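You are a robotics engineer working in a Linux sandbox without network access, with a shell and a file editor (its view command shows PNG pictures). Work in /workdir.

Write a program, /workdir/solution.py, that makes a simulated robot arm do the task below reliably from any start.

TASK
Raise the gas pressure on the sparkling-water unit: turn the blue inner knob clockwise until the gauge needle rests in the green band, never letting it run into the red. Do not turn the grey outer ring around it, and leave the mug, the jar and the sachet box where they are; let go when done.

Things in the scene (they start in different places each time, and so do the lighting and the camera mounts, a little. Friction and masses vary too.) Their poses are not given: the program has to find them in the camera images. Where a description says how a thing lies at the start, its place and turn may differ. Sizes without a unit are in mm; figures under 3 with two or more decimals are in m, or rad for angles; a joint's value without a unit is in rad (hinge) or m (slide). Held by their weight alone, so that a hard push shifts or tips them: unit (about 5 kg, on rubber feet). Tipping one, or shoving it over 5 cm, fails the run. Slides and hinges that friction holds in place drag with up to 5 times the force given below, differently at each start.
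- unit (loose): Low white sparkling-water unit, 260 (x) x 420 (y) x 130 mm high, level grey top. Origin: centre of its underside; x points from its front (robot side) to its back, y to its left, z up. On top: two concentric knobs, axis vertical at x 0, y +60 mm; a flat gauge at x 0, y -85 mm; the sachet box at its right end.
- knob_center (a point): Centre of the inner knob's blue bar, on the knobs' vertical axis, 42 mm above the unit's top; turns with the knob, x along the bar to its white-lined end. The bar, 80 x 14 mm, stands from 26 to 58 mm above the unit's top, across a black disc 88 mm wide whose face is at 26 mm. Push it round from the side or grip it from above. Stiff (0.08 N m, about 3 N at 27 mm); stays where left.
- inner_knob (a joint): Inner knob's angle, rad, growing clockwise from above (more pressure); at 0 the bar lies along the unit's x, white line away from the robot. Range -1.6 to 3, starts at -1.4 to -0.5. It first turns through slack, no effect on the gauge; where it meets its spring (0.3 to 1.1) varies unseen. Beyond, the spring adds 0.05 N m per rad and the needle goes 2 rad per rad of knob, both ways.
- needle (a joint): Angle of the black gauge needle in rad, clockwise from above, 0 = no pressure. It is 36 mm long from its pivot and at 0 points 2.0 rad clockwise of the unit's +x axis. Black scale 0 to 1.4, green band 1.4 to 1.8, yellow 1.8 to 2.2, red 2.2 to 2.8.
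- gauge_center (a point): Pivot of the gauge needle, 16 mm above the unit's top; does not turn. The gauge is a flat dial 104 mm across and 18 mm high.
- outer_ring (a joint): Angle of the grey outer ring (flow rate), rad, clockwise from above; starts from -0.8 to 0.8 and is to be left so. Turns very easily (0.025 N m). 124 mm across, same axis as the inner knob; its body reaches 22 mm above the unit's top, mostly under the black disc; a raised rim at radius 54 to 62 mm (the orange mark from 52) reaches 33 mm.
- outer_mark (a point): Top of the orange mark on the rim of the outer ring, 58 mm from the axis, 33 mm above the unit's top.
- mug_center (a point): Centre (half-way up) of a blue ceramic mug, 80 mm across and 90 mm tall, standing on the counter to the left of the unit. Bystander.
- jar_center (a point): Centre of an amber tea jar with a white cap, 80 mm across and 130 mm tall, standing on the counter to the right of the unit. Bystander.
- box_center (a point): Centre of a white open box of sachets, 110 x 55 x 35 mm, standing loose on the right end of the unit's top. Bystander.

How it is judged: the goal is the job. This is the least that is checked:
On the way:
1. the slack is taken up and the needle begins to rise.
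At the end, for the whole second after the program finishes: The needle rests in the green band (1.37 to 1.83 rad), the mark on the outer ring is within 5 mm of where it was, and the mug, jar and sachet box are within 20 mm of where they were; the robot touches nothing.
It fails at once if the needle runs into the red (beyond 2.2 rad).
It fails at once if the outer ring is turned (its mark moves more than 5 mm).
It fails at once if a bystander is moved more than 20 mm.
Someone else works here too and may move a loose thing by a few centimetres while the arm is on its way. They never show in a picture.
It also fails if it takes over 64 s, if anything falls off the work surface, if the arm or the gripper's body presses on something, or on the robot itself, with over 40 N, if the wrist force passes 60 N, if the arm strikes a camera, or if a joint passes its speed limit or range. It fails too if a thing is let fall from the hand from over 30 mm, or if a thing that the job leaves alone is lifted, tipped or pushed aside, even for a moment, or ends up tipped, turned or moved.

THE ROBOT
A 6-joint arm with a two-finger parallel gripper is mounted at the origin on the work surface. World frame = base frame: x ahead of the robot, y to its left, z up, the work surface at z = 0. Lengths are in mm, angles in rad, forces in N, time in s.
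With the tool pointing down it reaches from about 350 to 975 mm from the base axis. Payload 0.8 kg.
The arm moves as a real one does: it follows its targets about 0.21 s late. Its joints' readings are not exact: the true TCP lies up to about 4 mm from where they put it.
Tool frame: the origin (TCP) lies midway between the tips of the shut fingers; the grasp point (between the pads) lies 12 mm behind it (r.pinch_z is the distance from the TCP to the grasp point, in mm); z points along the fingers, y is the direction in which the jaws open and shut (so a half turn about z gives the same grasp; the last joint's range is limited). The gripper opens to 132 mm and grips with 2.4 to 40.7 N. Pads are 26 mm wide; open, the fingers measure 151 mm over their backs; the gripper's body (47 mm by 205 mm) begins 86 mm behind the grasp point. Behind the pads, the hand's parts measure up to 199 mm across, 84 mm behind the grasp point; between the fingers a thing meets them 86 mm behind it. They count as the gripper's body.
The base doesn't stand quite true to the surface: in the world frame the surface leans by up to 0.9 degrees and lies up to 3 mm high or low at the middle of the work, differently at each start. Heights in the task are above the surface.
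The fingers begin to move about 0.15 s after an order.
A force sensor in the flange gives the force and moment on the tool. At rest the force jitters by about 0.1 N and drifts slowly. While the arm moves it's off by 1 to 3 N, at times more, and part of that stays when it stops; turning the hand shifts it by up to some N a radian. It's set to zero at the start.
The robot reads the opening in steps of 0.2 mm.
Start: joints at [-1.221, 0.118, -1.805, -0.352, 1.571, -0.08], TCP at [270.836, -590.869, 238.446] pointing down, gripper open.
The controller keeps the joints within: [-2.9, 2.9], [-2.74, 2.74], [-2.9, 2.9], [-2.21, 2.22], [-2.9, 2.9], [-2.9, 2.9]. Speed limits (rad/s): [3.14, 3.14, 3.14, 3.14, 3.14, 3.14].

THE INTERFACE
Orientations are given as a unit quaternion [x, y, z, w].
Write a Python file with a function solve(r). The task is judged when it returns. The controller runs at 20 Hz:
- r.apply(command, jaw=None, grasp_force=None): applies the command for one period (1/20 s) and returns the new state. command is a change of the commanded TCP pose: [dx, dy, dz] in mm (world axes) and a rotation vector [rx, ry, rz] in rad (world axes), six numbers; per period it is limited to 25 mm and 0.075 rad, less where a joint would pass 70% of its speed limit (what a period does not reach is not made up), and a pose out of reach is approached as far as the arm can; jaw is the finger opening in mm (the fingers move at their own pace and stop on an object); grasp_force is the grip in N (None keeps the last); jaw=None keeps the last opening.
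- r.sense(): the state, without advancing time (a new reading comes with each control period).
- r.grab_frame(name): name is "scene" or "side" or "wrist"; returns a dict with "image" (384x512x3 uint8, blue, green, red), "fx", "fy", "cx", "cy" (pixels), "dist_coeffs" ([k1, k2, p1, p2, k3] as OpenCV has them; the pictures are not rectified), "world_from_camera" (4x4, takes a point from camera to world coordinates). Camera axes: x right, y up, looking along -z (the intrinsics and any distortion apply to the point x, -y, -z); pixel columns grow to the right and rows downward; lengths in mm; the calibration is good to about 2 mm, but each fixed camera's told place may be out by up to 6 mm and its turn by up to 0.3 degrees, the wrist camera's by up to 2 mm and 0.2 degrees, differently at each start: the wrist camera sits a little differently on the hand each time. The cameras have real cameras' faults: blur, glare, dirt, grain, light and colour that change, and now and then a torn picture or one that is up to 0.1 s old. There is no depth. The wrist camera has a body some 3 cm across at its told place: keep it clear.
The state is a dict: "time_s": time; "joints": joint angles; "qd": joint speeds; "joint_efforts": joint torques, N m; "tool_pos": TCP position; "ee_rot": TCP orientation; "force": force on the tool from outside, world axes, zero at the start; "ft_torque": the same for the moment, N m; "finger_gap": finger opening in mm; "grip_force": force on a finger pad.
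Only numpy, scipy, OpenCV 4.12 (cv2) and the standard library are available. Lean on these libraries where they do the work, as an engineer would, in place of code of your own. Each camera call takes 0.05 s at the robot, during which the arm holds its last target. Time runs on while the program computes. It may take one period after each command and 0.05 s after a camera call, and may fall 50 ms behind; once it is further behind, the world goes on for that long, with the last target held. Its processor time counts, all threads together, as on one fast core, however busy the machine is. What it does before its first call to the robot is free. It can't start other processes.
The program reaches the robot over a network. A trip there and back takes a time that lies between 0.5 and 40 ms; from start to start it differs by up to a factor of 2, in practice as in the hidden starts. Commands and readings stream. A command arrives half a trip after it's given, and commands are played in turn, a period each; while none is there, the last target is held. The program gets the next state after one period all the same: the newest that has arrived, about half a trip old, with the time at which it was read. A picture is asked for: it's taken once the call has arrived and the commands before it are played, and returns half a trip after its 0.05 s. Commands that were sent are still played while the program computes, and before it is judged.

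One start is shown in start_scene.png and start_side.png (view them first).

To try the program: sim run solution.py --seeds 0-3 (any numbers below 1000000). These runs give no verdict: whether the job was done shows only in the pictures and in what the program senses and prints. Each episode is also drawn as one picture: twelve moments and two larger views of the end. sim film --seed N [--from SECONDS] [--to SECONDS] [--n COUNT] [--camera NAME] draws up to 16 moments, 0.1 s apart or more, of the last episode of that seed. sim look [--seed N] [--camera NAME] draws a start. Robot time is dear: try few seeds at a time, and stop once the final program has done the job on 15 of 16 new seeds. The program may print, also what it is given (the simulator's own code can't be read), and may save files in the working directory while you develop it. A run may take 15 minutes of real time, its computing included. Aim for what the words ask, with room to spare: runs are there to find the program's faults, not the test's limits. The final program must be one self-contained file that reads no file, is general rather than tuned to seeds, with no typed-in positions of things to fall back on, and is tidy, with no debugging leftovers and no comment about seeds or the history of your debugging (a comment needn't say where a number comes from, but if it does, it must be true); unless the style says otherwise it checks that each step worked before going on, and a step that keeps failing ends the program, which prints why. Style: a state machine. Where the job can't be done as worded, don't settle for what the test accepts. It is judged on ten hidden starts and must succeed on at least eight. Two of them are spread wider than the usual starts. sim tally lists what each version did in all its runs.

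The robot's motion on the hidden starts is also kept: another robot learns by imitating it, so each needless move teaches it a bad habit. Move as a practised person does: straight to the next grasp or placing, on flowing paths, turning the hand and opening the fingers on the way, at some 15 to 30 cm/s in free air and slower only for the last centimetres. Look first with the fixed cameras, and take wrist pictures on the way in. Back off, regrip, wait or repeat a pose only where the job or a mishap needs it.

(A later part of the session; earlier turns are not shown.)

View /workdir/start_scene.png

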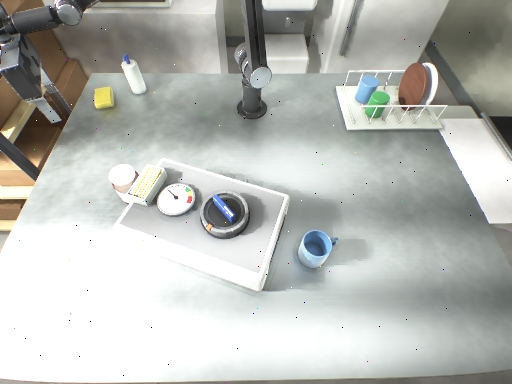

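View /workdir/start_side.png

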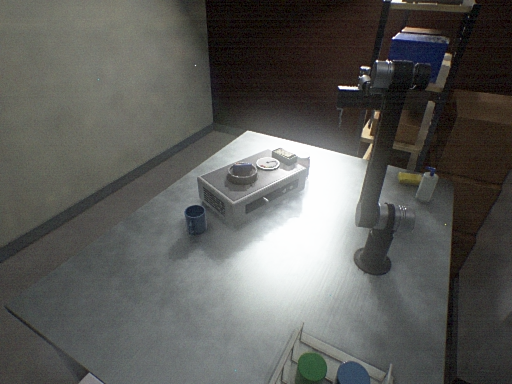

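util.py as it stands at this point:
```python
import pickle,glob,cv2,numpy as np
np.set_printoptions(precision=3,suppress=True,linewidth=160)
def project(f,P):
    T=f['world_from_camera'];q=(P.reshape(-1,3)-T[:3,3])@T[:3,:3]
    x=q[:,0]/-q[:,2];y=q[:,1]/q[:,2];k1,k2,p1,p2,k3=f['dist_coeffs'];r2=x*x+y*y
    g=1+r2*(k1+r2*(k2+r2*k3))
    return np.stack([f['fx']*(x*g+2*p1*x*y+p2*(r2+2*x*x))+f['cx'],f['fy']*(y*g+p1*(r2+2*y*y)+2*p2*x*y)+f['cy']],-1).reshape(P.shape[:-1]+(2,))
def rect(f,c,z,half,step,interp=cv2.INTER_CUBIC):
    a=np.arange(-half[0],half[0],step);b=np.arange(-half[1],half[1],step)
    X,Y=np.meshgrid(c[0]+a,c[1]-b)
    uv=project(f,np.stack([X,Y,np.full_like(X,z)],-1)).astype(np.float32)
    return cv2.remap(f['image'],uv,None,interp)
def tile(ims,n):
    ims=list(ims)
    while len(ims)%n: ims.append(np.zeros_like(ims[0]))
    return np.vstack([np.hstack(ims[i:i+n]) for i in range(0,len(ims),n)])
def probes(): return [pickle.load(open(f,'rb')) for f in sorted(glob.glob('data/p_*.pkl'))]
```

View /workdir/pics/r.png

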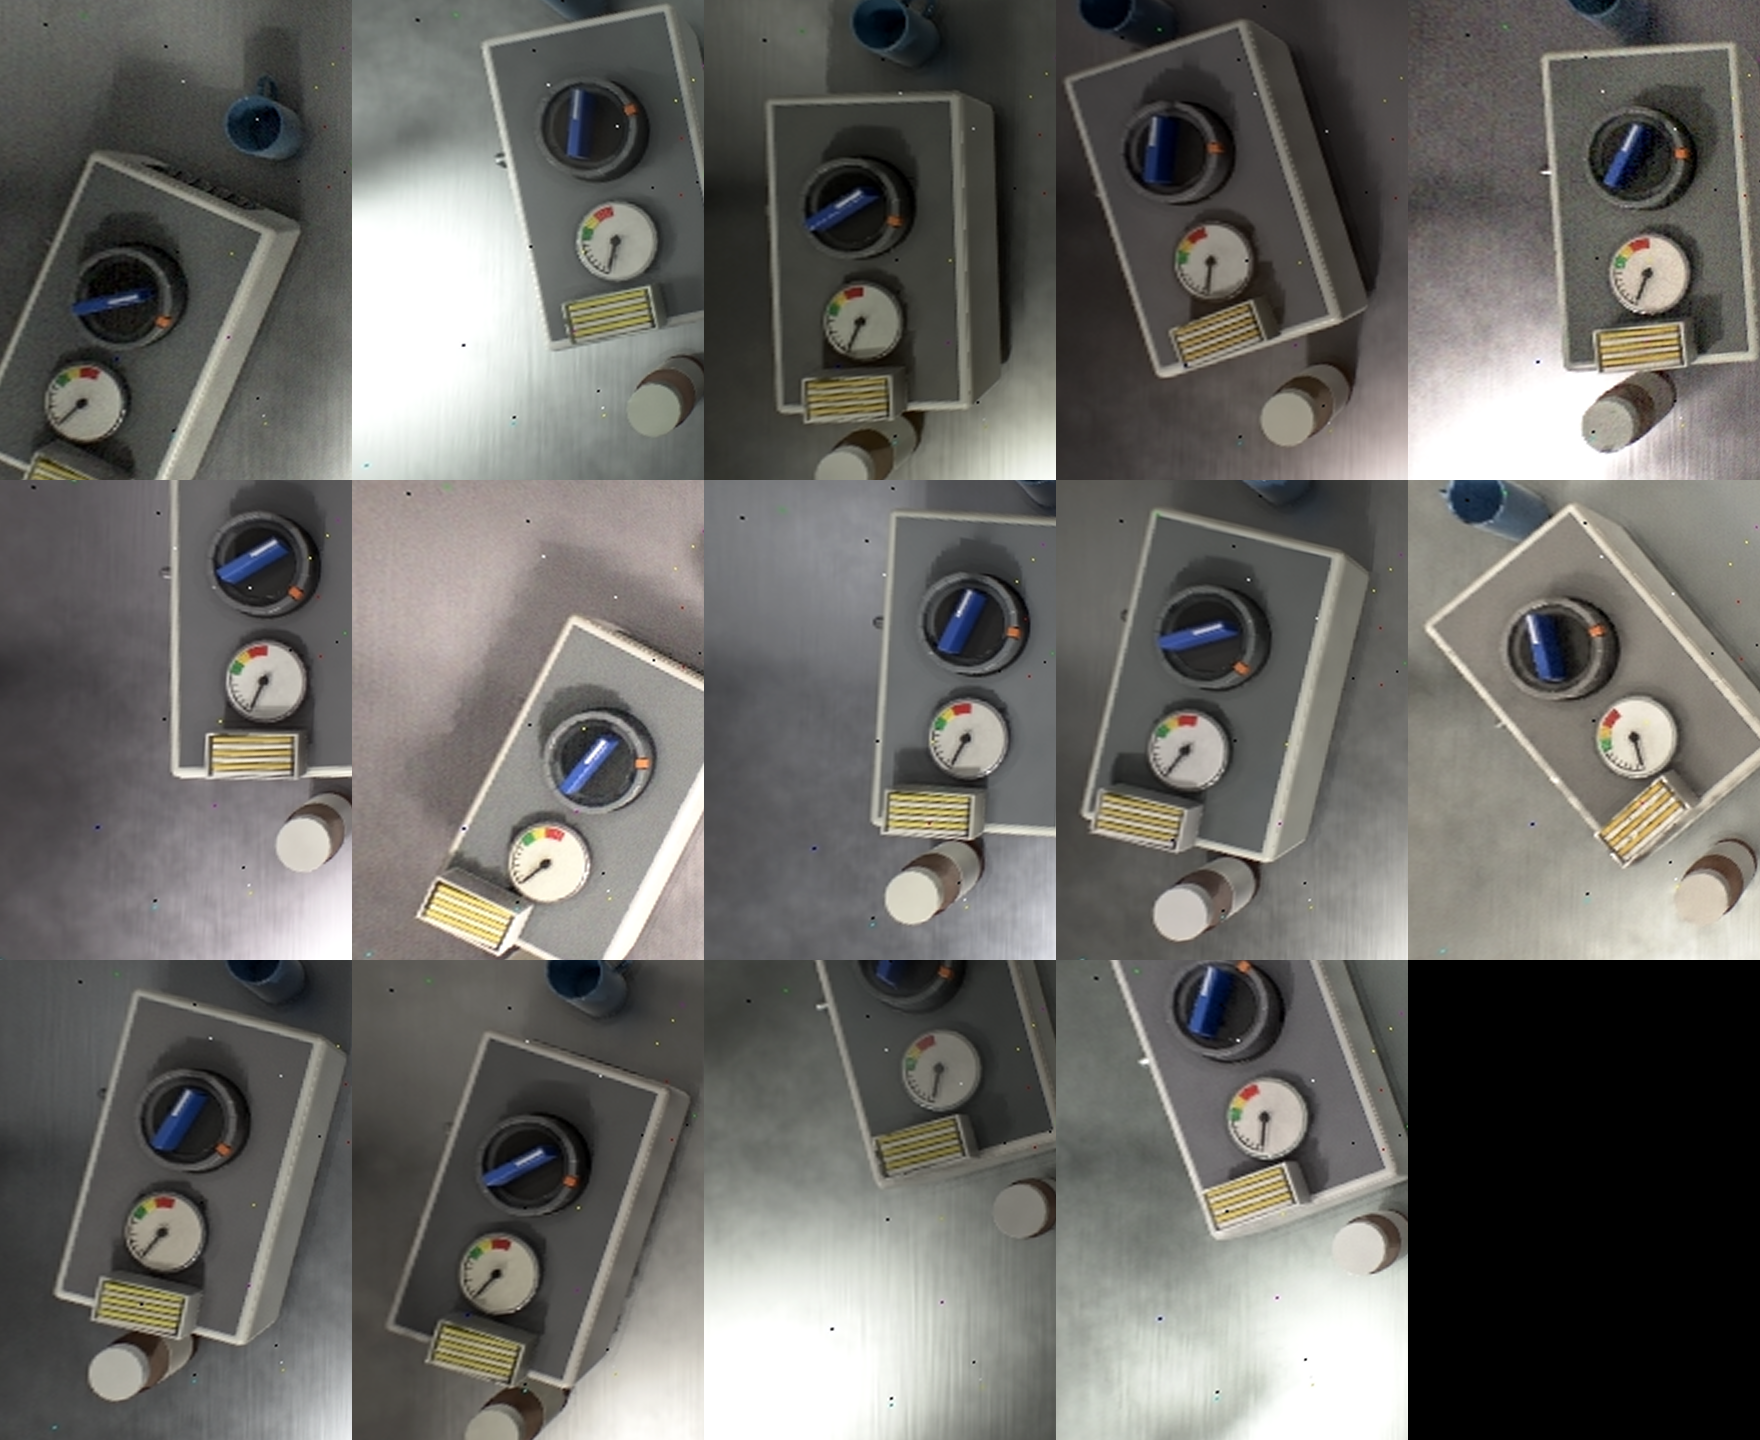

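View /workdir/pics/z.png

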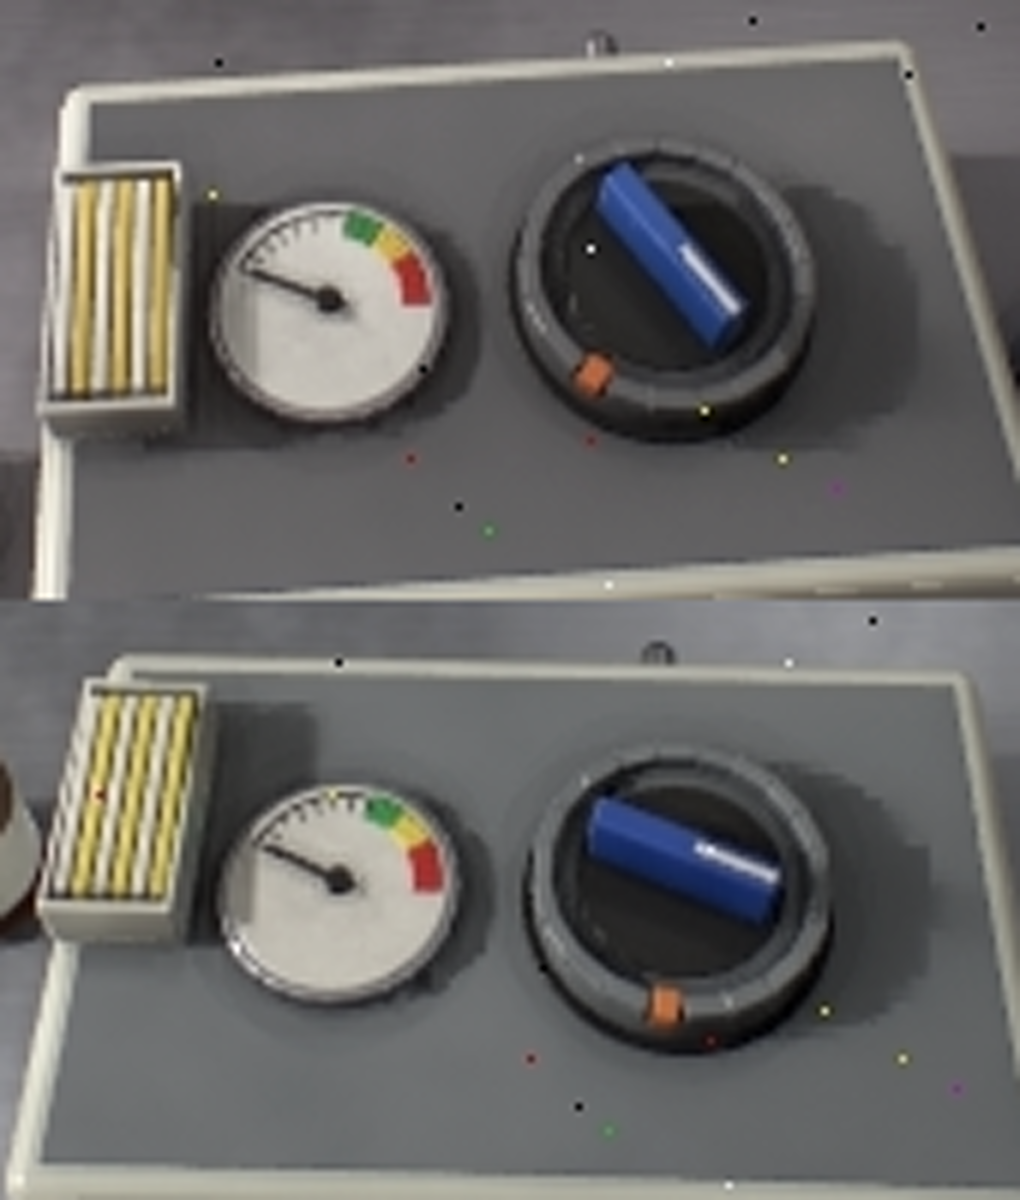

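```bash
cd /workdir; cat > coarse.py <<'E'
from util import *
TOP=130.
def plane(f,c,z,half,step,yaw=0.):
    a=np.arange(-half[0],half[0]+step/2,step);b=np.arange(-half[1],half[1]+step/2,step)
    U,V=np.meshgrid(a,b);cs,sn=np.cos(yaw),np.sin(yaw)
    P=np.stack([c[0]+cs*U-sn*V,c[1]+sn*U+cs*V,np.full_like(U,z)],-1)
    return cv2.remap(f['image'],project(f,P).astype(np.float32),None,cv2.INTER_LINEAR).astype(np.float32),P
def blueness(im):
    b,g,r=im[...,0],im[...,1],im[...,2]
    return (b-np.maximum(g,r))/(b+g+30)
def find(f):
    step=4.
    im,P=plane(f,(600,0),TOP+20,(440,640),step)
    gray=np.log(im.mean(2)+10)
    a=np.arange(-17,18)*step;rr=np.hypot(*np.meshgrid(a,a))
    def ncc(t): return cv2.matchTemplate(cv2.copyMakeBorder(gray,17,17,17,17,cv2.BORDER_REPLICATE),t.astype(np.float32),cv2.TM_CCOEFF_NORMED)
    dial=ncc((rr<48)&(rr>6))
    dark=ncc(rr>58)
    blue=cv2.GaussianBlur(blueness(im),(0,0),12/step)
    ks=np.clip(blue/0.1,0,1)*0+np.clip(blue,0,None)
    best=None;out=[]
    for _ in range(5):
        i,j=np.unravel_index(ks.argmax(),ks.shape);b=ks[i,j]
        ks[np.hypot(P[...,0]-P[i,j,0],P[...,1]-P[i,j,1])<60]=0
        d=np.hypot(P[...,0]-P[i,j,0],P[...,1]-P[i,j,1])
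        k=np.unravel_index(np.where(d<35,dark,-1).argmax(),d.shape)
        d=np.hypot(P[...,0]-P[k][0],P[...,1]-P[k][1])
        g=np.unravel_index(np.where(abs(d-145)<14,dial,-1).argmax(),d.shape)
        out.append((dark[k]+dial[g]+b,b,dark[k],dial[g],P[k],P[g],P[i,j]))
    out.sort(key=lambda o:-o[0])
    _,_,_,_,k,g,b=out[0]
    yaw=np.arctan2(k[1]-g[1],k[0]-g[0])-np.pi/2
    im,P=plane(f,k,TOP+42,(60,60),2)
    w=np.clip(blueness(im)-0.08,0,None).ravel();Q=P.reshape(-1,3)[:,:2]
    c=w@Q/w.sum();C=((Q-c).T*w)@(Q-c)
    bar=0.5*np.arctan2(2*C[0,1],C[0,0]-C[1,1]);knob=(yaw-bar+0.95+np.pi/2)%np.pi-np.pi/2-0.95
    return out,c,yaw,knob
if __name__=='__main__':
    import time
    for d in probes():
        t=time.time();o,c,yaw,knob=find(d['scene'][0]);t=time.time()-t
        print(np.array(o[0][:4]),np.array(o[1][:4]),o[0][4][:2],c,round(yaw,2),round(knob,2),round(np.arctan2(c[1],c[0])-yaw,2),round(t,3))
E
python3 coarse.py
cat > probe2.py <<'E'
import sys;sys.path.insert(0,'/workdir')
E
cat util.py > probe2.py; sed -n '2,/^if __name__/p' coarse.py | head -n -1 >> probe2.py; cat >> probe2.py <<'E'
from scipy.spatial.transform import Rotation as R
import time
def solve(r):
    log=[];fr=[]
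    f=r.grab_frame('scene');s=r.sense();fr.append(('scene',f,s))
    o,c,yaw,knob=find(f)
    p=s['tool_pos'].copy();Rc=R.from_quat(s['ee_rot']);m=Rc.as_matrix();y0=np.arctan2(m[1,0],m[0,0]);y1=yaw-knob
    down=lambda y:R.from_euler('z',y)*R.from_euler('x',np.pi)
    G=np.array([*c,TOP+58+20]);B=np.array([p,p+(G-p)*.5+[0,0,110],G+[0,0,170],G])
    N=70
    for i in range(1,N+12):
        t=min(1,i/N);u=t*t*(3-2*t)
        q=(1-u)**3*B[0]+3*u*(1-u)**2*B[1]+3*u*u*(1-u)*B[2]+u**3*B[3]
        v=min(1,t/.8);v=v*v*(3-2*v);Rn=down(y0+(y1-y0)*v)
        s=r.apply(np.r_[q-p,(Rn*Rc.inv()).as_rotvec()],jaw=56 if i>10 else None);p=q;Rc=Rn
        log.append((s,q,y0+(y1-y0)*v))
        if i>35 and i%4==0:
            f=r.grab_frame('wrist');fr.append(('wrist',f,r.sense(),s))
    for n in('scene','side'): fr.append((n,r.grab_frame(n),r.sense()))
    pickle.dump((log,fr,c,yaw,knob),open(f'/workdir/data/h_{time.time_ns()}.pkl','wb'))
E
sim run probe2.py --seeds 0,6,9
```

```text
[1.356 0.137 0.475 0.744] [1.345 0.095 0.473 0.777] [ 464. -128.] [ 472.984 -121.712] -0.27 -0.51 0.02 0.024
[1.362 0.143 0.498 0.721] [1.115 0.125 0.6   0.391] [636.  84.] [617.59   86.731] 0.09 -1.27 0.05 0.019
[1.299 0.16  0.409 0.73 ] [1.248 0.099 0.418 0.73 ] [496. -12.] [508.108 -11.516] 0.17 -0.29 -0.19 0.018
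[1.487 0.284 0.484 0.72 ] [1.425 0.192 0.597 0.635] [452.  56.] [470.314  57.467] 0.45 -0.88 -0.33 0.017
[1.433 0.157 0.571 0.705] [1.432 0.229 0.445 0.758] [580. 248.] [568.802 256.512] -4.31 -0.87 4.73 0.018
[1.428 0.162 0.608 0.658] [1.336 0.19  0.396 0.75 ] [700. 336.] [685.49  343.453] -3.83 -0.77 4.3 0.018
[1.219 0.154 0.39  0.675] [1.012 0.093 0.467 0.452] [ 620. -108.] [ 624.9   -103.798] -0.44 -1.24 0.27 0.021
[1.387 0.23  0.455 0.702] [1.259 0.188 0.564 0.507] [640.  64.] [654.105  66.679] 0.06 -0.95 0.04 0.017
[1.385 0.172 0.443 0.77 ] [1.269 0.112 0.386 0.77 ] [500.  52.] [510.894  51.072] -0.11 -0.31 0.21 0.019
[1.533 0.23  0.537 0.765] [1.098 0.144 0.571 0.383] [532.  40.] [512.245  37.237] 0.57 -1.17 -0.5 0.017
[1.373 0.217 0.434 0.722] [1.211 0.065 0.425 0.722] [544.  48.] [558.381  44.944] -0.12 -1.01 0.2 0.017
[1.328 0.103 0.426 0.799] [1.313 0.16  0.354 0.799] [568.   0.] [543.932  -6.519] -0.43 -0.86 0.42 0.017
[1.469 0.195 0.489 0.785] [1.082 0.011 0.286 0.785] [560. 260.] [574.684 254.482] 0.36 -0.73 0.06 0.018
[1.499 0.277 0.499 0.724] [1.109 0.191 0.502 0.416] [516. 196.] [531.069 186.258] 0.45 -0.73 -0.11 0.017
seed 0: ran (6.77 s)
  peaks (forces smoothed over 0.04 s; joint_speed as a share of its limit): {'wrist_N': 2.63, 'joint_speed': 0.32}
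seed 6: ran (6.56 s)
  peaks (forces smoothed over 0.04 s; joint_speed as a share of its limit): {'wrist_N': 2.03, 'joint_speed': 0.27}
seed 9: ran (6.77 s)
  peaks (forces smoothed over 0.04 s; joint_speed as a share of its limit): {'wrist_N': 2.78, 'joint_speed': 0.37}
seed 0 drawn, picture: /workdir/pics/film_17_0.png
seed 6 drawn, picture: /workdir/pics/film_17_6.png
seed 9 drawn, picture: /workdir/pics/film_17_9.png
3 run
```

```bash
cd /workdir; python3 -c "
from util import *
H=[pickle.load(open(f,'rb')) for f in sorted(glob.glob('data/h_*'))]
ims=[]
for log,fr,c,yaw,knob in H:
    print(c,yaw,knob)
    w=[x for x in fr if x[0]=='wrist']
    for x in w: print(round(x[3]['time_s'],3),round(x[2]['time_s'],3),x[3]['tool_pos'],x[2]['tool_pos'],x[1]['world_from_camera'][:3,3],x[2]['finger_gap'])
    ims+=[w[i][1]['image'] for i in (2,4,6,-1)]
    print(log[-1][0]['tool_pos']-log[-1][1],log[-1][0]['force'],log[-1][0]['joints'])
cv2.imwrite('pics/w.png',tile(ims,4))
"
```

View /workdir/pics/w.png

View /workdir/pics/film_17_0.png

```text
[ 472.984 -121.712] -0.2741674511196588 -0.5109463621766481
1.875 1.975 [ 390.464 -320.963  326.137] [ 401.201 -296.958  329.072] [ 455.334 -339.872  496.466] 55.926
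2.175 2.267 [ 414.081 -265.32   331.044] [ 417.837 -255.373  330.278] [ 481.528 -278.17   499.895] 55.926
2.467 2.558 [ 434.459 -220.729  327.688] [ 437.772 -212.018  324.49 ] [ 501.554 -228.815  494.612] 55.926
2.758 2.85 [ 446.464 -192.468  319.377] [ 450.296 -183.624  315.811] [ 515.081 -192.366  486.816] 55.926
3.05 3.15 [ 459.012 -164.414  305.234] [ 461.767 -158.851  297.999] [ 526.744 -161.27   471.486] 55.926
3.35 3.45 [ 467.146 -147.356  285.913] [ 467.964 -144.901  277.826] [ 534.441 -141.887  452.231] 55.926
3.65 3.742 [ 471.418 -137.875  265.333] [ 472.082 -135.82   258.173] [ 538.563 -131.624  431.669] 55.926
3.942 4.033 [ 473.389 -133.198  245.734] [ 473.551 -132.247  239.528] [ 540.515 -127.067  412.288] 55.926
4.233 4.325 [ 474.05  -131.314  229.779] [ 473.907 -130.98   225.674] [ 541.147 -125.372  396.987] 55.926
4.525 4.625 [ 474.001 -130.818  220.478] [ 473.868 -130.713  219.148] [ 541.153 -124.975  388.666] 55.926
4.825 4.925 [ 473.968 -130.735  218.543] [ 473.927 -130.714  218.363] [ 541.124 -124.908  387.186] 55.926
5.125 5.217 [ 473.892 -130.698  218.244] [ 473.874 -130.681  218.226] [ 541.107 -124.897  386.984] 55.926
[ 0.908 -8.969 10.231] [-13.168  -6.519  -1.011] [-0.38  -0.262 -2.214 -0.407  1.582 -0.614]
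[ 624.9   -103.798] -0.43662715981354117 -1.2443186383041502
1.867 1.95 [ 482.676 -298.702  317.169] [ 497.77  -278.052  322.063] [ 556.202 -301.402  486.532] 55.926
2.15 2.225 [ 524.01  -238.761  324.738] [ 534.315 -225.351  324.632] [ 595.816 -226.782  492.8  ] 55.926
2.425 2.508 [ 553.742 -198.777  321.837] [ 562.945 -187.081  319.853] [ 622.736 -176.639  489.45 ] 55.926
2.708 2.792 [ 582.904 -158.507  313.973] [ 588.963 -155.759  310.442] [ 646.64  -129.245  482.206] 55.926
2.992 3.075 [ 602.408 -140.072  299.9  ] [ 606.992 -136.801  294.625] [ 662.154 -103.056  466.966] 55.926
3.275 3.358 [ 618.397 -124.529  285.769] [ 622.097 -121.504  280.436] [673.921 -82.747 453.139] 55.926
3.558 3.633 [ 625.535 -113.555  263.218] [ 626.632 -112.066  256.857] [679.924 -71.181 429.727] 55.926
3.833 3.917 [ 628.456 -108.176  242.096] [ 629.068 -106.946  236.338] [682.57  -66.451 411.126] 55.926
4.117 4.2 [ 629.769 -105.736  226.063] [ 629.766 -105.453  222.38 ] [684.254 -63.918 393.455] 55.926
4.4 4.483 [ 629.858 -105.163  217.089] [ 629.783 -105.069  216.052] [684.384 -63.482 385.077] 55.926
4.683 4.767 [ 629.836 -105.074  215.322] [ 629.818 -104.996  215.212] [684.372 -63.401 383.576] 55.926
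4.967 5.042 [ 629.785 -104.99   215.048] [ 629.747 -105.021  214.993] [684.347 -63.382 383.305] 55.926
[ 4.847 -1.186  6.996] [-10.125  -6.514   0.16 ] [-0.253  0.109 -1.873 -0.42   1.59  -1.066]
[512.245  37.237] 0.5713374798336268 -1.1668368231634882
1.875 1.975 [ 417.973 -224.043  325.281] [ 430.234 -191.846  327.33 ] [ 482.323 -195.657  493.978] 55.926
2.175 2.267 [ 445.023 -145.997  327.091] [ 449.925 -130.885  326.103] [498.07  -91.319 496.358] 55.926
2.467 2.558 [463.166 -89.228 321.422] [470.039 -73.466 318.976] [502.492 -23.434 489.149] 55.926
2.758 2.85 [480.686 -41.654 312.485] [485.942 -27.762 308.347] [505.039  29.778 480.174] 55.926
3.05 3.15 [495.67   -8.002 300.978] [500.361  -0.579 295.467] [507.131  62.335 466.564] 55.926
3.35 3.45 [508.78   13.341 286.689] [510.616  18.1   276.714] [511.391  84.44  451.108] 55.926
3.65 3.742 [513.963  25.105 262.68 ] [515.022  27.938 255.365] [514.892  95.436 428.083] 55.926
3.942 4.033 [516.648  32.275 242.566] [516.984  33.65  236.475] [517.229 101.694 408.529] 55.926
4.233 4.325 [517.553  35.274 226.601] [517.452  35.657 222.535] [517.879 103.956 394.889] 55.926
4.525 4.625 [517.552  35.975 217.328] [517.422  36.035 216.051] [517.988 104.67  385.056] 55.926
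4.825 4.925 [517.503  36.098 215.365] [517.452  36.057 215.195] [517.95  104.736 383.58 ] 55.926
5.125 5.217 [517.448  36.091 215.127] [517.422  36.075 215.083] [517.93  104.741 383.383] 55.926
[ 5.161 -1.144  7.049] [-8.231  3.133  0.434] [-0.04  -0.173 -2.139 -0.389  1.591 -1.768]
```

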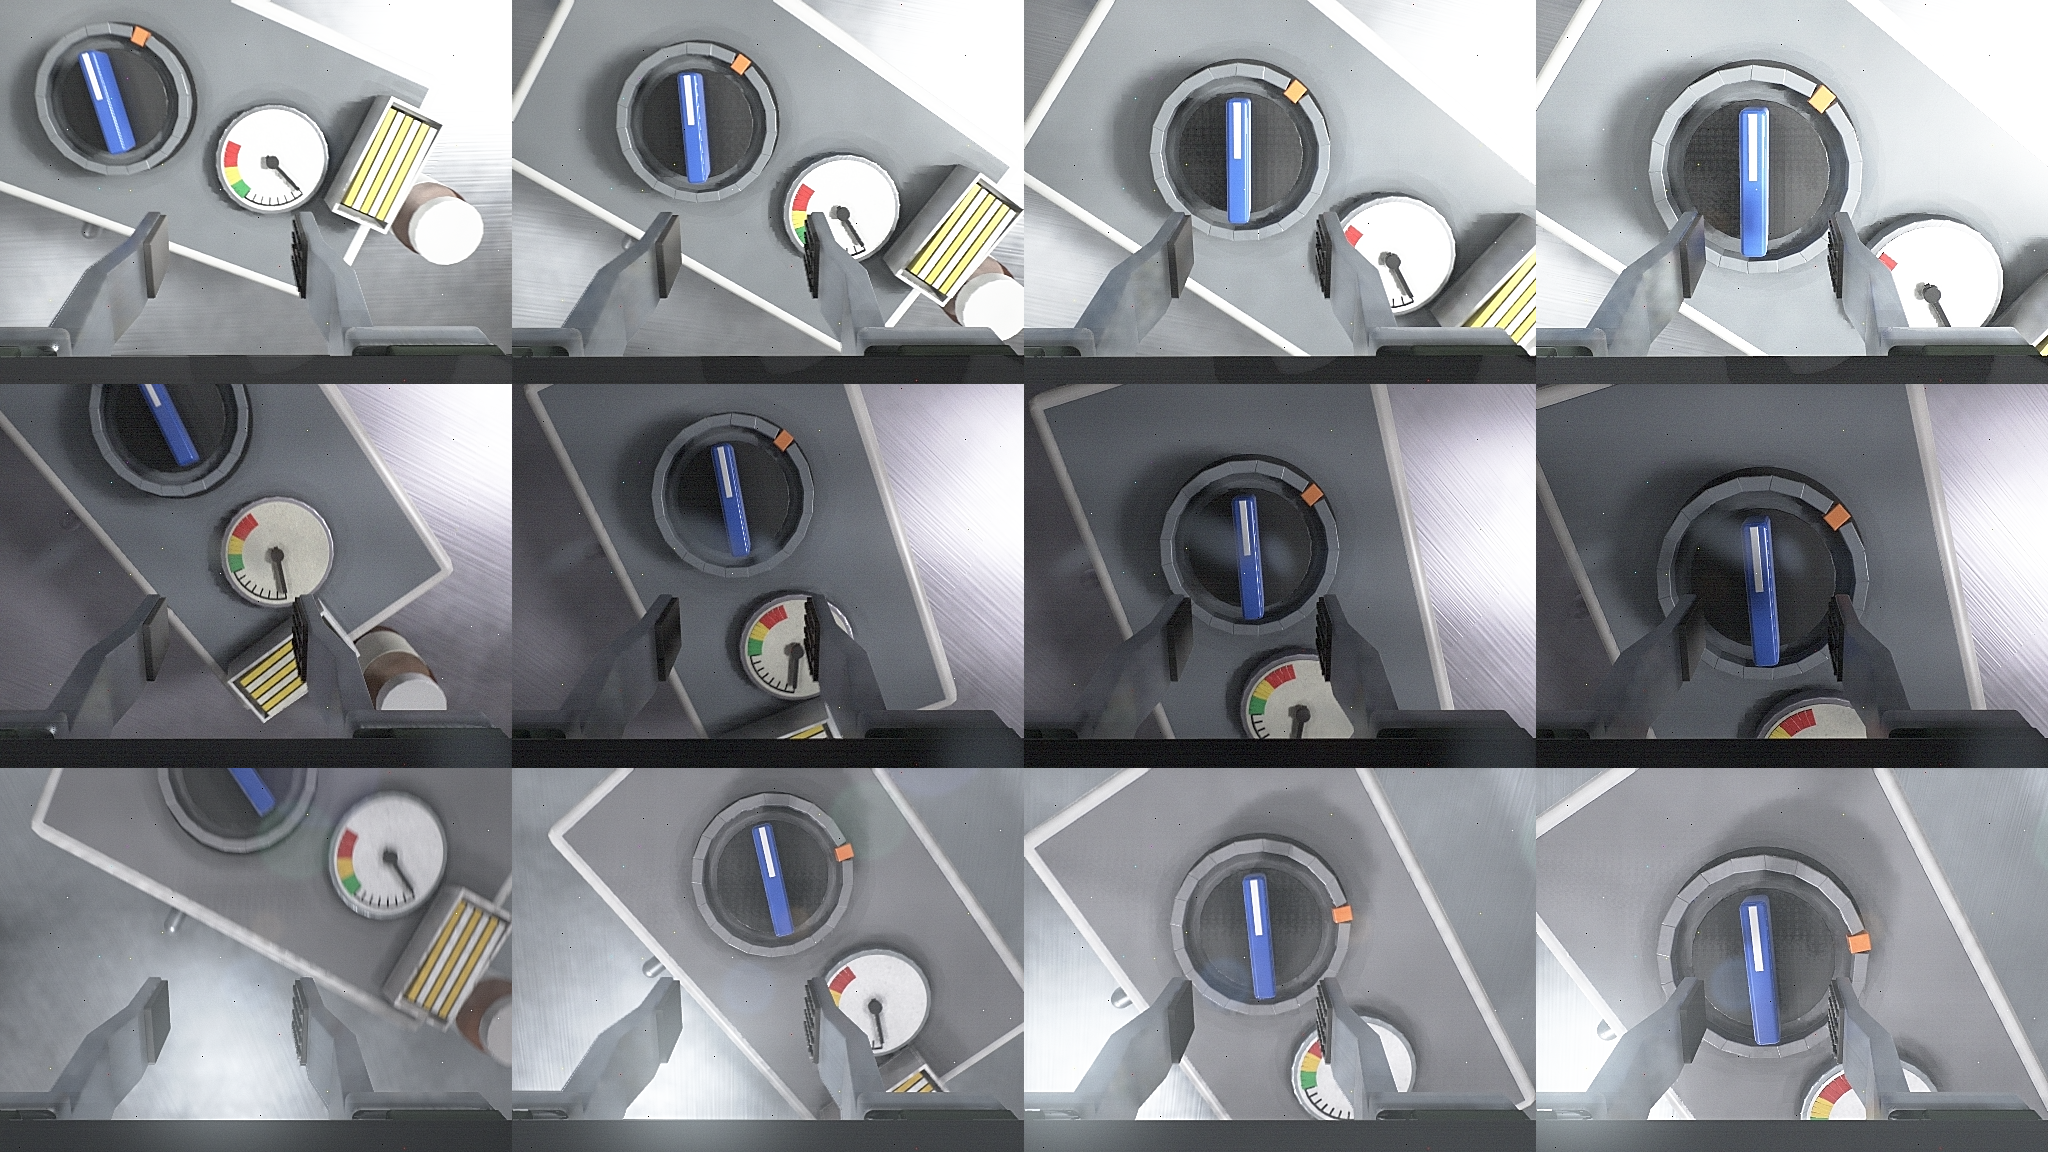

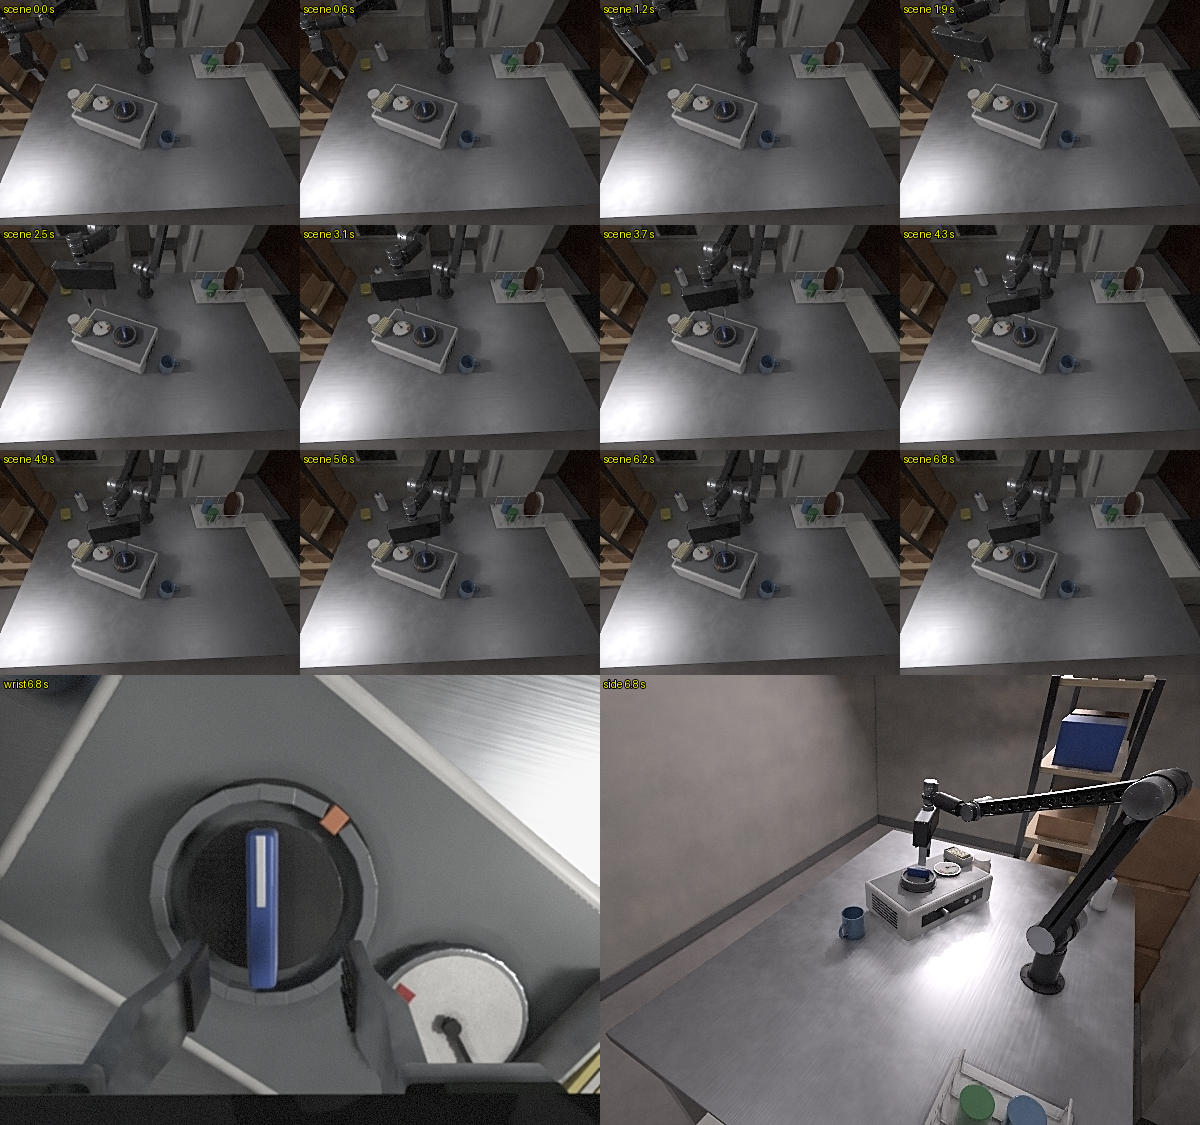

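```bash
cd /workdir; python3 -c "
from util import *
from scipy.spatial.transform import Rotation as R
np.set_printoptions(precision=2)
H=[pickle.load(open(f,'rb')) for f in sorted(glob.glob('data/h_*'))]
for log,fr,c,yaw,knob in H:
    print(fr[0][2]['tool_pos'],fr[0][2]['time_s'])
    for s,q,y in log[:8]+log[8::4]:
        e=(R.from_quat(s['ee_rot'])*(R.from_euler('z',y)*R.from_euler('x',np.pi)).inv()).as_rotvec()
        print('%.2f'%s['time_s'],s['tool_pos'],s['tool_pos']-q,'%.2f'%y,e*100,s['force'],s['ft_torque'],s['joint_efforts'][5].round(2))
"
```

```text
[ 269.96 -581.89  228.26] 0.075
0.12 [ 269.71 -580.93  226.79] [-0.44  0.54 -1.65] -1.14 [ 3.06  0.77 -0.14] [-0.68  0.16 -1.5 ] [ 0.04  0.03 -0.01] -0.01
0.17 [ 269.85 -581.44  227.56] [-0.84 -1.21 -1.41] -1.13 [ 2.87  0.73 -0.52] [-0.99  1.47 -0.39] [0.04 0.03 0.01] 0.07
0.23 [ 270.51 -583.06  229.51] [-1.08 -4.87 -0.35] -1.13 [ 2.11  0.41 -1.15] [-0.95  0.07 -1.44] [-0.03  0.03 -0.  ] 0.06
0.28 [ 270.86 -584.62  231.63] [-1.96 -9.24  0.57] -1.12 [ 1.07  0.13 -2.01] [-0.2  -0.99 -1.32] [ 0.    0.02 -0.  ] 0.0
0.33 [ 271.03 -585.76  233.9 ] [ -3.37 -13.94   1.31] -1.11 [ 0.07 -0.14 -3.06] [-0.54 -0.22 -0.4 ] [ 0.01  0.04 -0.01] -0.05
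0.38 [ 270.86 -586.16  235.81] [ -5.43 -18.61   1.4 ] -1.09 [-0.72 -0.27 -4.13] [-1.13  1.16 -0.21] [0.04 0.02 0.01] -0.09
0.42 [ 270.62 -585.58  237.32] [ -7.87 -23.01   0.8 ] -1.08 [-1.24 -0.31 -5.27] [-1.04  0.06 -1.02] [0.04 0.03 0.  ] -0.08
0.47 [ 270.53 -584.22  238.86] [-10.45 -27.31  -0.04] -1.06 [-1.6  -0.39 -6.45] [-0.08 -0.13 -2.7 ] [0.04 0.05 0.  ] -0.09
0.53 [ 270.63 -582.26  240.55] [-13.12 -31.65  -0.97] -1.04 [-1.85 -0.53 -7.67] [-0.81  0.08 -2.81] [ 0.04  0.04 -0.01] -0.06
0.72 [ 282.13 -564.06  250.45] [-15.36 -44.58  -3.61] -0.95 [ -2.31  -1.68 -11.22] [-1.76 -0.86 -1.61] [ 0.09 -0.02  0.  ] -0.1
0.93 [ 295.1  -535.    262.38] [-19.68 -54.72  -6.45] -0.83 [ -2.68  -1.03 -13.71] [-2.32 -0.35 -2.97] [0.05 0.1  0.01] -0.1
1.12 [ 311.31 -498.17  276.88] [-23.41 -63.06  -7.38] -0.70 [ -2.7   -1.16 -15.97] [-3.61  1.22 -1.34] [0.05 0.13 0.01] -0.09
1.32 [ 331.02 -454.58  292.41] [-25.21 -68.24  -6.24] -0.56 [ -2.55  -1.57 -17.44] [-6.49  0.01 -1.63] [0.02 0.2  0.01] -0.18
1.52 [ 352.3  -406.93  307.15] [-25.9  -70.38  -3.14] -0.41 [ -2.35  -1.94 -18.19] [-7.42  0.52 -0.67] [0.02 0.25 0.01] -0.1
1.73 [ 374.16 -357.66  319.46] [-25.33 -69.37   1.81] -0.27 [ -2.08  -2.3  -18.21] [-7.2   0.45 -2.17] [0.02 0.32 0.04] -0.08
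2.02 [ 406.58 -285.24  330.05] [-12.45 -41.23  10.52] -0.13 [ -1.54  -2.76 -10.35] [-8.4  -1.68 -2.68] [-0.03  0.35  0.04] -0.1
2.32 [ 423.87 -243.73  329.68] [-12.07 -38.05  14.44] -0.01 [-0.56 -3.07 -9.69] [-11.96  -1.22   1.01] [-0.05  0.41  0.07] -0.09
2.61 [ 438.99 -207.99  322.57] [-10.63 -33.31  17.73] 0.10 [-0.53 -2.49 -8.03] [-11.78  -4.88  -1.8 ] [-0.12  0.44  0.09] -0.14
2.90 [ 452.84 -177.63  312.78] [ -6.96 -26.03  23.68] 0.18 [-0.43 -3.05 -5.99] [-11.4   -6.16  -0.72] [-0.15  0.42  0.09] -0.06
3.20 [ 462.77 -155.19  293.33] [ -3.85 -19.05  23.65] 0.23 [ 0.5  -2.9  -3.64] [-13.23  -6.55  -1.59] [-0.19  0.46  0.11] -0.12
3.50 [ 468.14 -142.78  272.83] [ -2.41 -15.57  23.89] 0.24 [-0.13 -2.45 -0.96] [-12.32  -5.38  -2.19] [-0.17  0.47  0.1 ] -0.02
3.79 [ 471.88 -134.56  253.28] [ -0.49 -11.45  23.5 ] 0.24 [ 0.44 -2.73 -0.29] [-12.78  -7.13  -1.03] [-0.19  0.46  0.11] 0.07
4.08 [ 473.17 -131.67  235.6 ] [ 0.25 -9.82 20.31] 0.24 [ 0.26 -2.68 -0.28] [-12.31  -7.1   -1.28] [-0.19  0.47  0.1 ] 0.05
4.38 [ 473.59 -130.78  223.28] [ 0.61 -9.07 14.97] 0.24 [ 0.2  -2.68 -0.28] [-13.64  -5.74  -1.53] [-0.2   0.48  0.12] 0.06
4.67 [ 473.84 -130.7   218.77] [ 0.86 -8.99 10.77] 0.24 [ 0.15 -2.76 -0.28] [-13.37  -6.27  -1.3 ] [-0.18  0.47  0.11] 0.02
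4.97 [ 473.88 -130.72  218.3 ] [ 0.9  -9.01 10.3 ] 0.24 [ 0.13 -2.79 -0.27] [-13.23  -6.31  -1.46] [-0.18  0.48  0.12] 0.09
5.27 [ 473.89 -130.68  218.23] [ 0.91 -8.97 10.23] 0.24 [ 0.14 -2.78 -0.27] [-13.17  -6.52  -1.01] [-0.19  0.48  0.11] 0.05
[ 266.   -589.67  231.49] 0.0667
0.12 [ 265.75 -588.89  230.27] [-0.58  0.33 -1.4 ] -1.14 [ 2.18  1.1  -0.18] [0.2  0.19 0.4 ] [-0.    0.02  0.02] -0.0
0.17 [ 265.63 -588.62  229.79] [-1.66 -0.7  -2.41] -1.14 [ 2.28  1.16 -0.72] [-0.77 -0.33  0.22] [0.01 0.07 0.02] 0.02
0.22 [ 266.38 -590.48  231.4 ] [-2.5  -4.71 -1.66] -1.13 [ 1.49  0.86 -1.61] [-2.   -0.39  0.79] [0.01 0.06 0.  ] -0.05
0.27 [ 267.26 -592.54  234.18] [-3.81 -9.74 -0.07] -1.12 [ 0.48  0.35 -2.76] [-0.92  0.78 -0.54] [ 0.01 -0.03 -0.03] -0.05
0.32 [ 267.52 -593.47  237.  ] [ -6.33 -14.42   1.24] -1.10 [-0.56  0.29 -3.98] [-0.65 -1.88 -0.14] [-0.06  0.05  0.04] -0.03
0.37 [ 269.43 -592.04  238.64] [ -7.75 -17.52   1.09] -1.08 [-0.95 -0.25 -5.24] [-0.21  0.11  0.19] [ 0.02  0.   -0.01] -0.1
0.42 [ 271.42 -589.24  239.44] [ -9.65 -19.98  -0.18] -1.06 [-1.12 -0.41 -6.45] [-0.91  0.29 -0.23] [ 0.01 -0.01 -0.01] -0.04
0.47 [ 273.92 -585.72  240.23] [-11.56 -22.42  -1.72] -1.04 [-1.17 -0.61 -7.69] [-0.72 -1.75 -1.14] [-0.01  0.04  0.03] -0.12
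0.52 [ 276.69 -581.97  241.7 ] [-13.7  -25.32  -2.83] -1.01 [-1.35 -0.69 -8.92] [-1.15 -1.15  0.42] [-0.02  0.06  0.  ] -0.09
0.72 [ 294.01 -560.46  251.49] [-20.67 -36.69  -5.37] -0.88 [ -1.78  -1.32 -13.43] [-0.23  0.33  0.8 ] [ 0.03  0.04 -0.  ] -0.06
0.92 [ 317.71 -528.94  263.39] [-27.54 -46.56  -7.97] -0.72 [ -1.61  -1.6  -17.26] [-1.05 -0.61 -1.63] [ 0.    0.03 -0.  ] -0.05
1.12 [ 347.58 -489.02  277.67] [-32.9  -54.33  -8.8 ] -0.53 [ -1.35  -1.88 -20.18] [-2.08 -0.12  0.73] [ 0.02  0.13 -0.03] -0.08
1.32 [ 382.27 -442.6   292.79] [-36.24 -59.39  -7.72] -0.33 [ -1.02  -2.15 -22.13] [-2.34  0.07  0.32] [ 0.01  0.15 -0.05] -0.09
1.52 [ 419.4  -391.6   305.91] [-37.95 -60.97  -5.89] -0.12 [ -0.52  -2.25 -23.1 ] [-5.61 -3.32  1.66] [-0.02  0.18 -0.09] -0.03
1.72 [ 455.08 -337.03  310.27] [-39.9  -57.35  -8.55] 0.09 [  0.67  -1.32 -23.1 ] [-8.54 -0.55 -0.68] [ 0.02  0.22 -0.15] -0.07
2.00 [ 506.64 -265.44  323.95] [-22.89 -32.52   3.56] 0.29 [  0.71  -2.01 -14.01] [-6.95 -2.61 -0.33] [-0.07  0.24 -0.2 ] -0.11
2.27 [ 537.35 -222.08  323.91] [-22.06 -29.63   8.08] 0.46 [  0.62  -1.35 -12.27] [-8.58 -4.45  0.35] [-0.24  0.33 -0.25] 0.02
2.56 [ 567.86 -179.68  317.76] [-15.73 -19.95  12.56] 0.61 [ 1.6  -1.37 -9.45] [-8.38 -5.04  0.75] [-0.14  0.28 -0.31] -0.06
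2.84 [ 593.41 -149.29  307.09] [ -8.18 -13.93  17.78] 0.72 [ 2.1  -1.64 -6.92] [-9.59 -5.57  0.79] [-0.14  0.27 -0.34] -0.09
3.12 [ 609.9  -132.53  290.8 ] [ -3.75 -13.5   21.03] 0.79 [ 1.57 -1.41 -4.38] [-9.33 -5.14  0.94] [-0.18  0.28 -0.33] -0.08
3.41 [ 623.29 -118.7   275.55] [ 2.68 -9.1  26.57] 0.81 [ 1.23 -2.13 -0.7 ] [-9.18 -4.65  1.14] [-0.17  0.26 -0.32] -0.06
3.68 [ 626.72 -110.57  251.64] [ 2.91 -5.29 21.85] 0.81 [ 1.37 -1.42  0.48] [-10.18  -5.54  -0.38] [-0.19  0.3  -0.37] 0.03
3.97 [ 628.7  -106.44  232.29] [ 3.92 -2.49 17.  ] 0.81 [ 1.58 -1.27  0.5 ] [-8.88 -4.59 -0.44] [-0.17  0.29 -0.35] 0.05
4.25 [ 629.42 -105.26  219.97] [ 4.52 -1.46 11.66] 0.81 [ 1.63 -1.29  0.49] [-8.84 -5.52  0.04] [-0.18  0.3  -0.35] 0.09
4.53 [ 629.72 -105.05  215.65] [ 4.82 -1.25  7.65] 0.81 [ 1.62 -1.37  0.49] [-9.66 -6.77 -0.1 ] [-0.2   0.28 -0.37] 0.11
4.82 [ 629.79 -105.03  215.12] [ 4.89 -1.24  7.12] 0.81 [ 1.62 -1.4   0.5 ] [-9.71 -6.44  0.37] [-0.2   0.3  -0.38] 0.1
5.09 [ 629.75 -104.98  215.  ] [ 4.85 -1.19  7.  ] 0.81 [ 1.63 -1.39  0.5 ] [-10.12  -6.51   0.16] [-0.19  0.32 -0.38] 0.07
[ 265.67 -589.74  231.39] 0.075
0.12 [ 265.26 -588.97  230.05] [-0.64  0.2  -1.51] -1.14 [ 2.16  1.3  -0.29] [-0.51 -0.23 -0.96] [ 0.   -0.    0.01] 0.02
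0.17 [ 265.08 -588.93  229.95] [-1.48 -1.45 -2.14] -1.13 [ 2.16  1.37 -1.09] [-1.34 -0.01 -1.07] [0.   0.01 0.  ] 0.02
0.23 [ 265.84 -590.3   231.37] [-1.81 -5.59 -1.59] -1.12 [ 1.58  1.08 -2.41] [-0.75 -0.04 -0.82] [-0.01 -0.01  0.01] -0.04
0.28 [ 267.06 -591.88  233.27] [ -2.1  -11.    -0.89] -1.10 [ 0.8   0.48 -4.08] [-0.95  0.18 -0.74] [-0.04 -0.03  0.02] -0.04
0.33 [ 267.41 -592.68  235.69] [ -3.65 -16.65   0.04] -1.08 [-0.1   0.16 -6.  ] [ 0.91  0.11 -1.  ] [-0.03 -0.   -0.  ] -0.07
0.38 [ 268.28 -591.87  237.76] [ -5.07 -21.67   0.31] -1.05 [-0.73 -0.21 -8.02] [-0.07 -2.26 -0.45] [-0.03  0.02 -0.  ] -0.07
0.42 [ 269.87 -589.08  239.02] [ -6.15 -25.67  -0.5 ] -1.02 [ -0.99  -0.56 -10.03] [-1.32 -1.4  -1.28] [-0.02  0.01  0.  ] -0.07
0.47 [ 271.65 -585.11  239.88] [ -7.4  -29.39  -1.98] -0.99 [ -1.06  -0.78 -12.04] [-1.84 -1.68 -0.11] [ 0.01 -0.01  0.02] -0.12
0.53 [ 273.55 -580.49  241.21] [ -8.88 -33.36  -3.23] -0.95 [ -1.18  -0.89 -14.02] [-0.35 -1.58 -1.34] [-0.01  0.01  0.02] -0.11
0.72 [ 284.88 -555.24  250.63] [-14.23 -50.53  -6.14] -0.75 [ -1.55  -1.47 -21.57] [-0.65  0.43 -1.46] [-0.02  0.01 -0.01] -0.09
0.93 [ 300.93 -516.07  262.63] [-19.19 -64.77  -8.64] -0.51 [ -1.26  -1.8  -27.8 ] [ 1.14  2.26 -1.69] [-0.02  0.01 -0.01] -0.11
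1.12 [ 321.58 -465.4   277.18] [-22.74 -75.64  -9.22] -0.23 [ -0.83  -2.09 -32.33] [ 0.37  1.43 -0.66] [-0.03 -0.01  0.01] -0.06
1.32 [ 345.59 -406.02  292.56] [-24.86 -82.7   -7.89] 0.07 [ -0.29  -2.28 -35.45] [ 0.19  3.73 -1.02] [-0.01  0.01 -0.01] -0.06
1.52 [ 371.73 -340.96  307.03] [-25.4  -85.49  -4.73] 0.37 [  0.31  -2.31 -37.17] [ 0.13  3.1  -1.07] [-0.02 -0.01 -0.04] -0.05
1.73 [ 398.42 -273.76  318.9 ] [-24.57 -84.03   0.12] 0.68 [  0.91  -2.15 -37.8 ] [-4.19  3.7  -0.49] [-0.02 -0.05 -0.03] -0.03
2.02 [ 435.77 -175.97  327.26] [-10.95 -46.58   6.9 ] 0.97 [  1.62  -1.45 -22.37] [-3.89  3.08  1.23] [-0.02 -0.05 -0.11] -0.08
2.32 [ 456.51 -112.58  324.98] [-10.75 -35.42   9.16] 1.23 [  3.83  -0.98 -20.8 ] [-4.71  6.31 -1.14] [ 0.15 -0.2  -0.13] -0.07
2.61 [472.04 -68.61 316.82] [-11.82 -33.68  11.63] 1.45 [  1.58   0.54 -17.03] [-5.82  2.92 -0.71] [-0.19 -0.03 -0.13] -0.07
2.90 [488.13 -23.09 305.53] [ -8.11 -19.61  16.23] 1.61 [  1.97   0.8  -11.85] [-6.    5.43  0.89] [-0.11 -0.05 -0.15] -0.08
3.20 [503.39   3.03 293.8 ] [ -1.13 -14.54  24.03] 1.71 [ 2.02  0.06 -7.41] [-6.94  3.58 -0.08] [-0.02 -0.09 -0.17] -0.14
3.50 [511.22  21.15 271.56] [ 1.93 -8.59 22.58] 1.74 [ 2.01  0.55 -2.37] [-8.4   3.45  0.27] [-0.01 -0.06 -0.16] -0.08
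3.79 [514.92  29.61 250.44] [ 3.42 -5.72 20.65] 1.74 [ 2.02  0.75 -1.02] [-7.91  1.89 -1.42] [ 0.02 -0.09 -0.16] 0.07
4.08 [516.57  34.25 232.49] [ 4.4  -2.79 17.19] 1.74 [ 2.06  0.77 -0.97] [-7.37  4.27 -1.54] [-0.01 -0.08 -0.17] 0.11
4.38 [517.11  35.82 220.17] [ 4.87 -1.42 11.87] 1.74 [ 2.08  0.73 -0.95] [-8.4   4.31 -0.13] [-0.01 -0.07 -0.18] 0.06
4.67 [517.39  36.08 215.67] [ 5.15 -1.16  7.67] 1.74 [ 2.08  0.64 -0.96] [-8.12  2.64  0.21] [-0.02 -0.05 -0.15] 0.11
4.97 [517.48  36.12 215.22] [ 5.24 -1.12  7.22] 1.74 [ 2.08  0.6  -0.95] [-8.17  2.89  0.39] [-0.03 -0.06 -0.17] 0.11
5.27 [517.41  36.09 215.05] [ 5.16 -1.14  7.05] 1.74 [ 2.08  0.64 -0.96] [-8.23  3.13  0.43] [-0.03 -0.06 -0.16] 0.1
```

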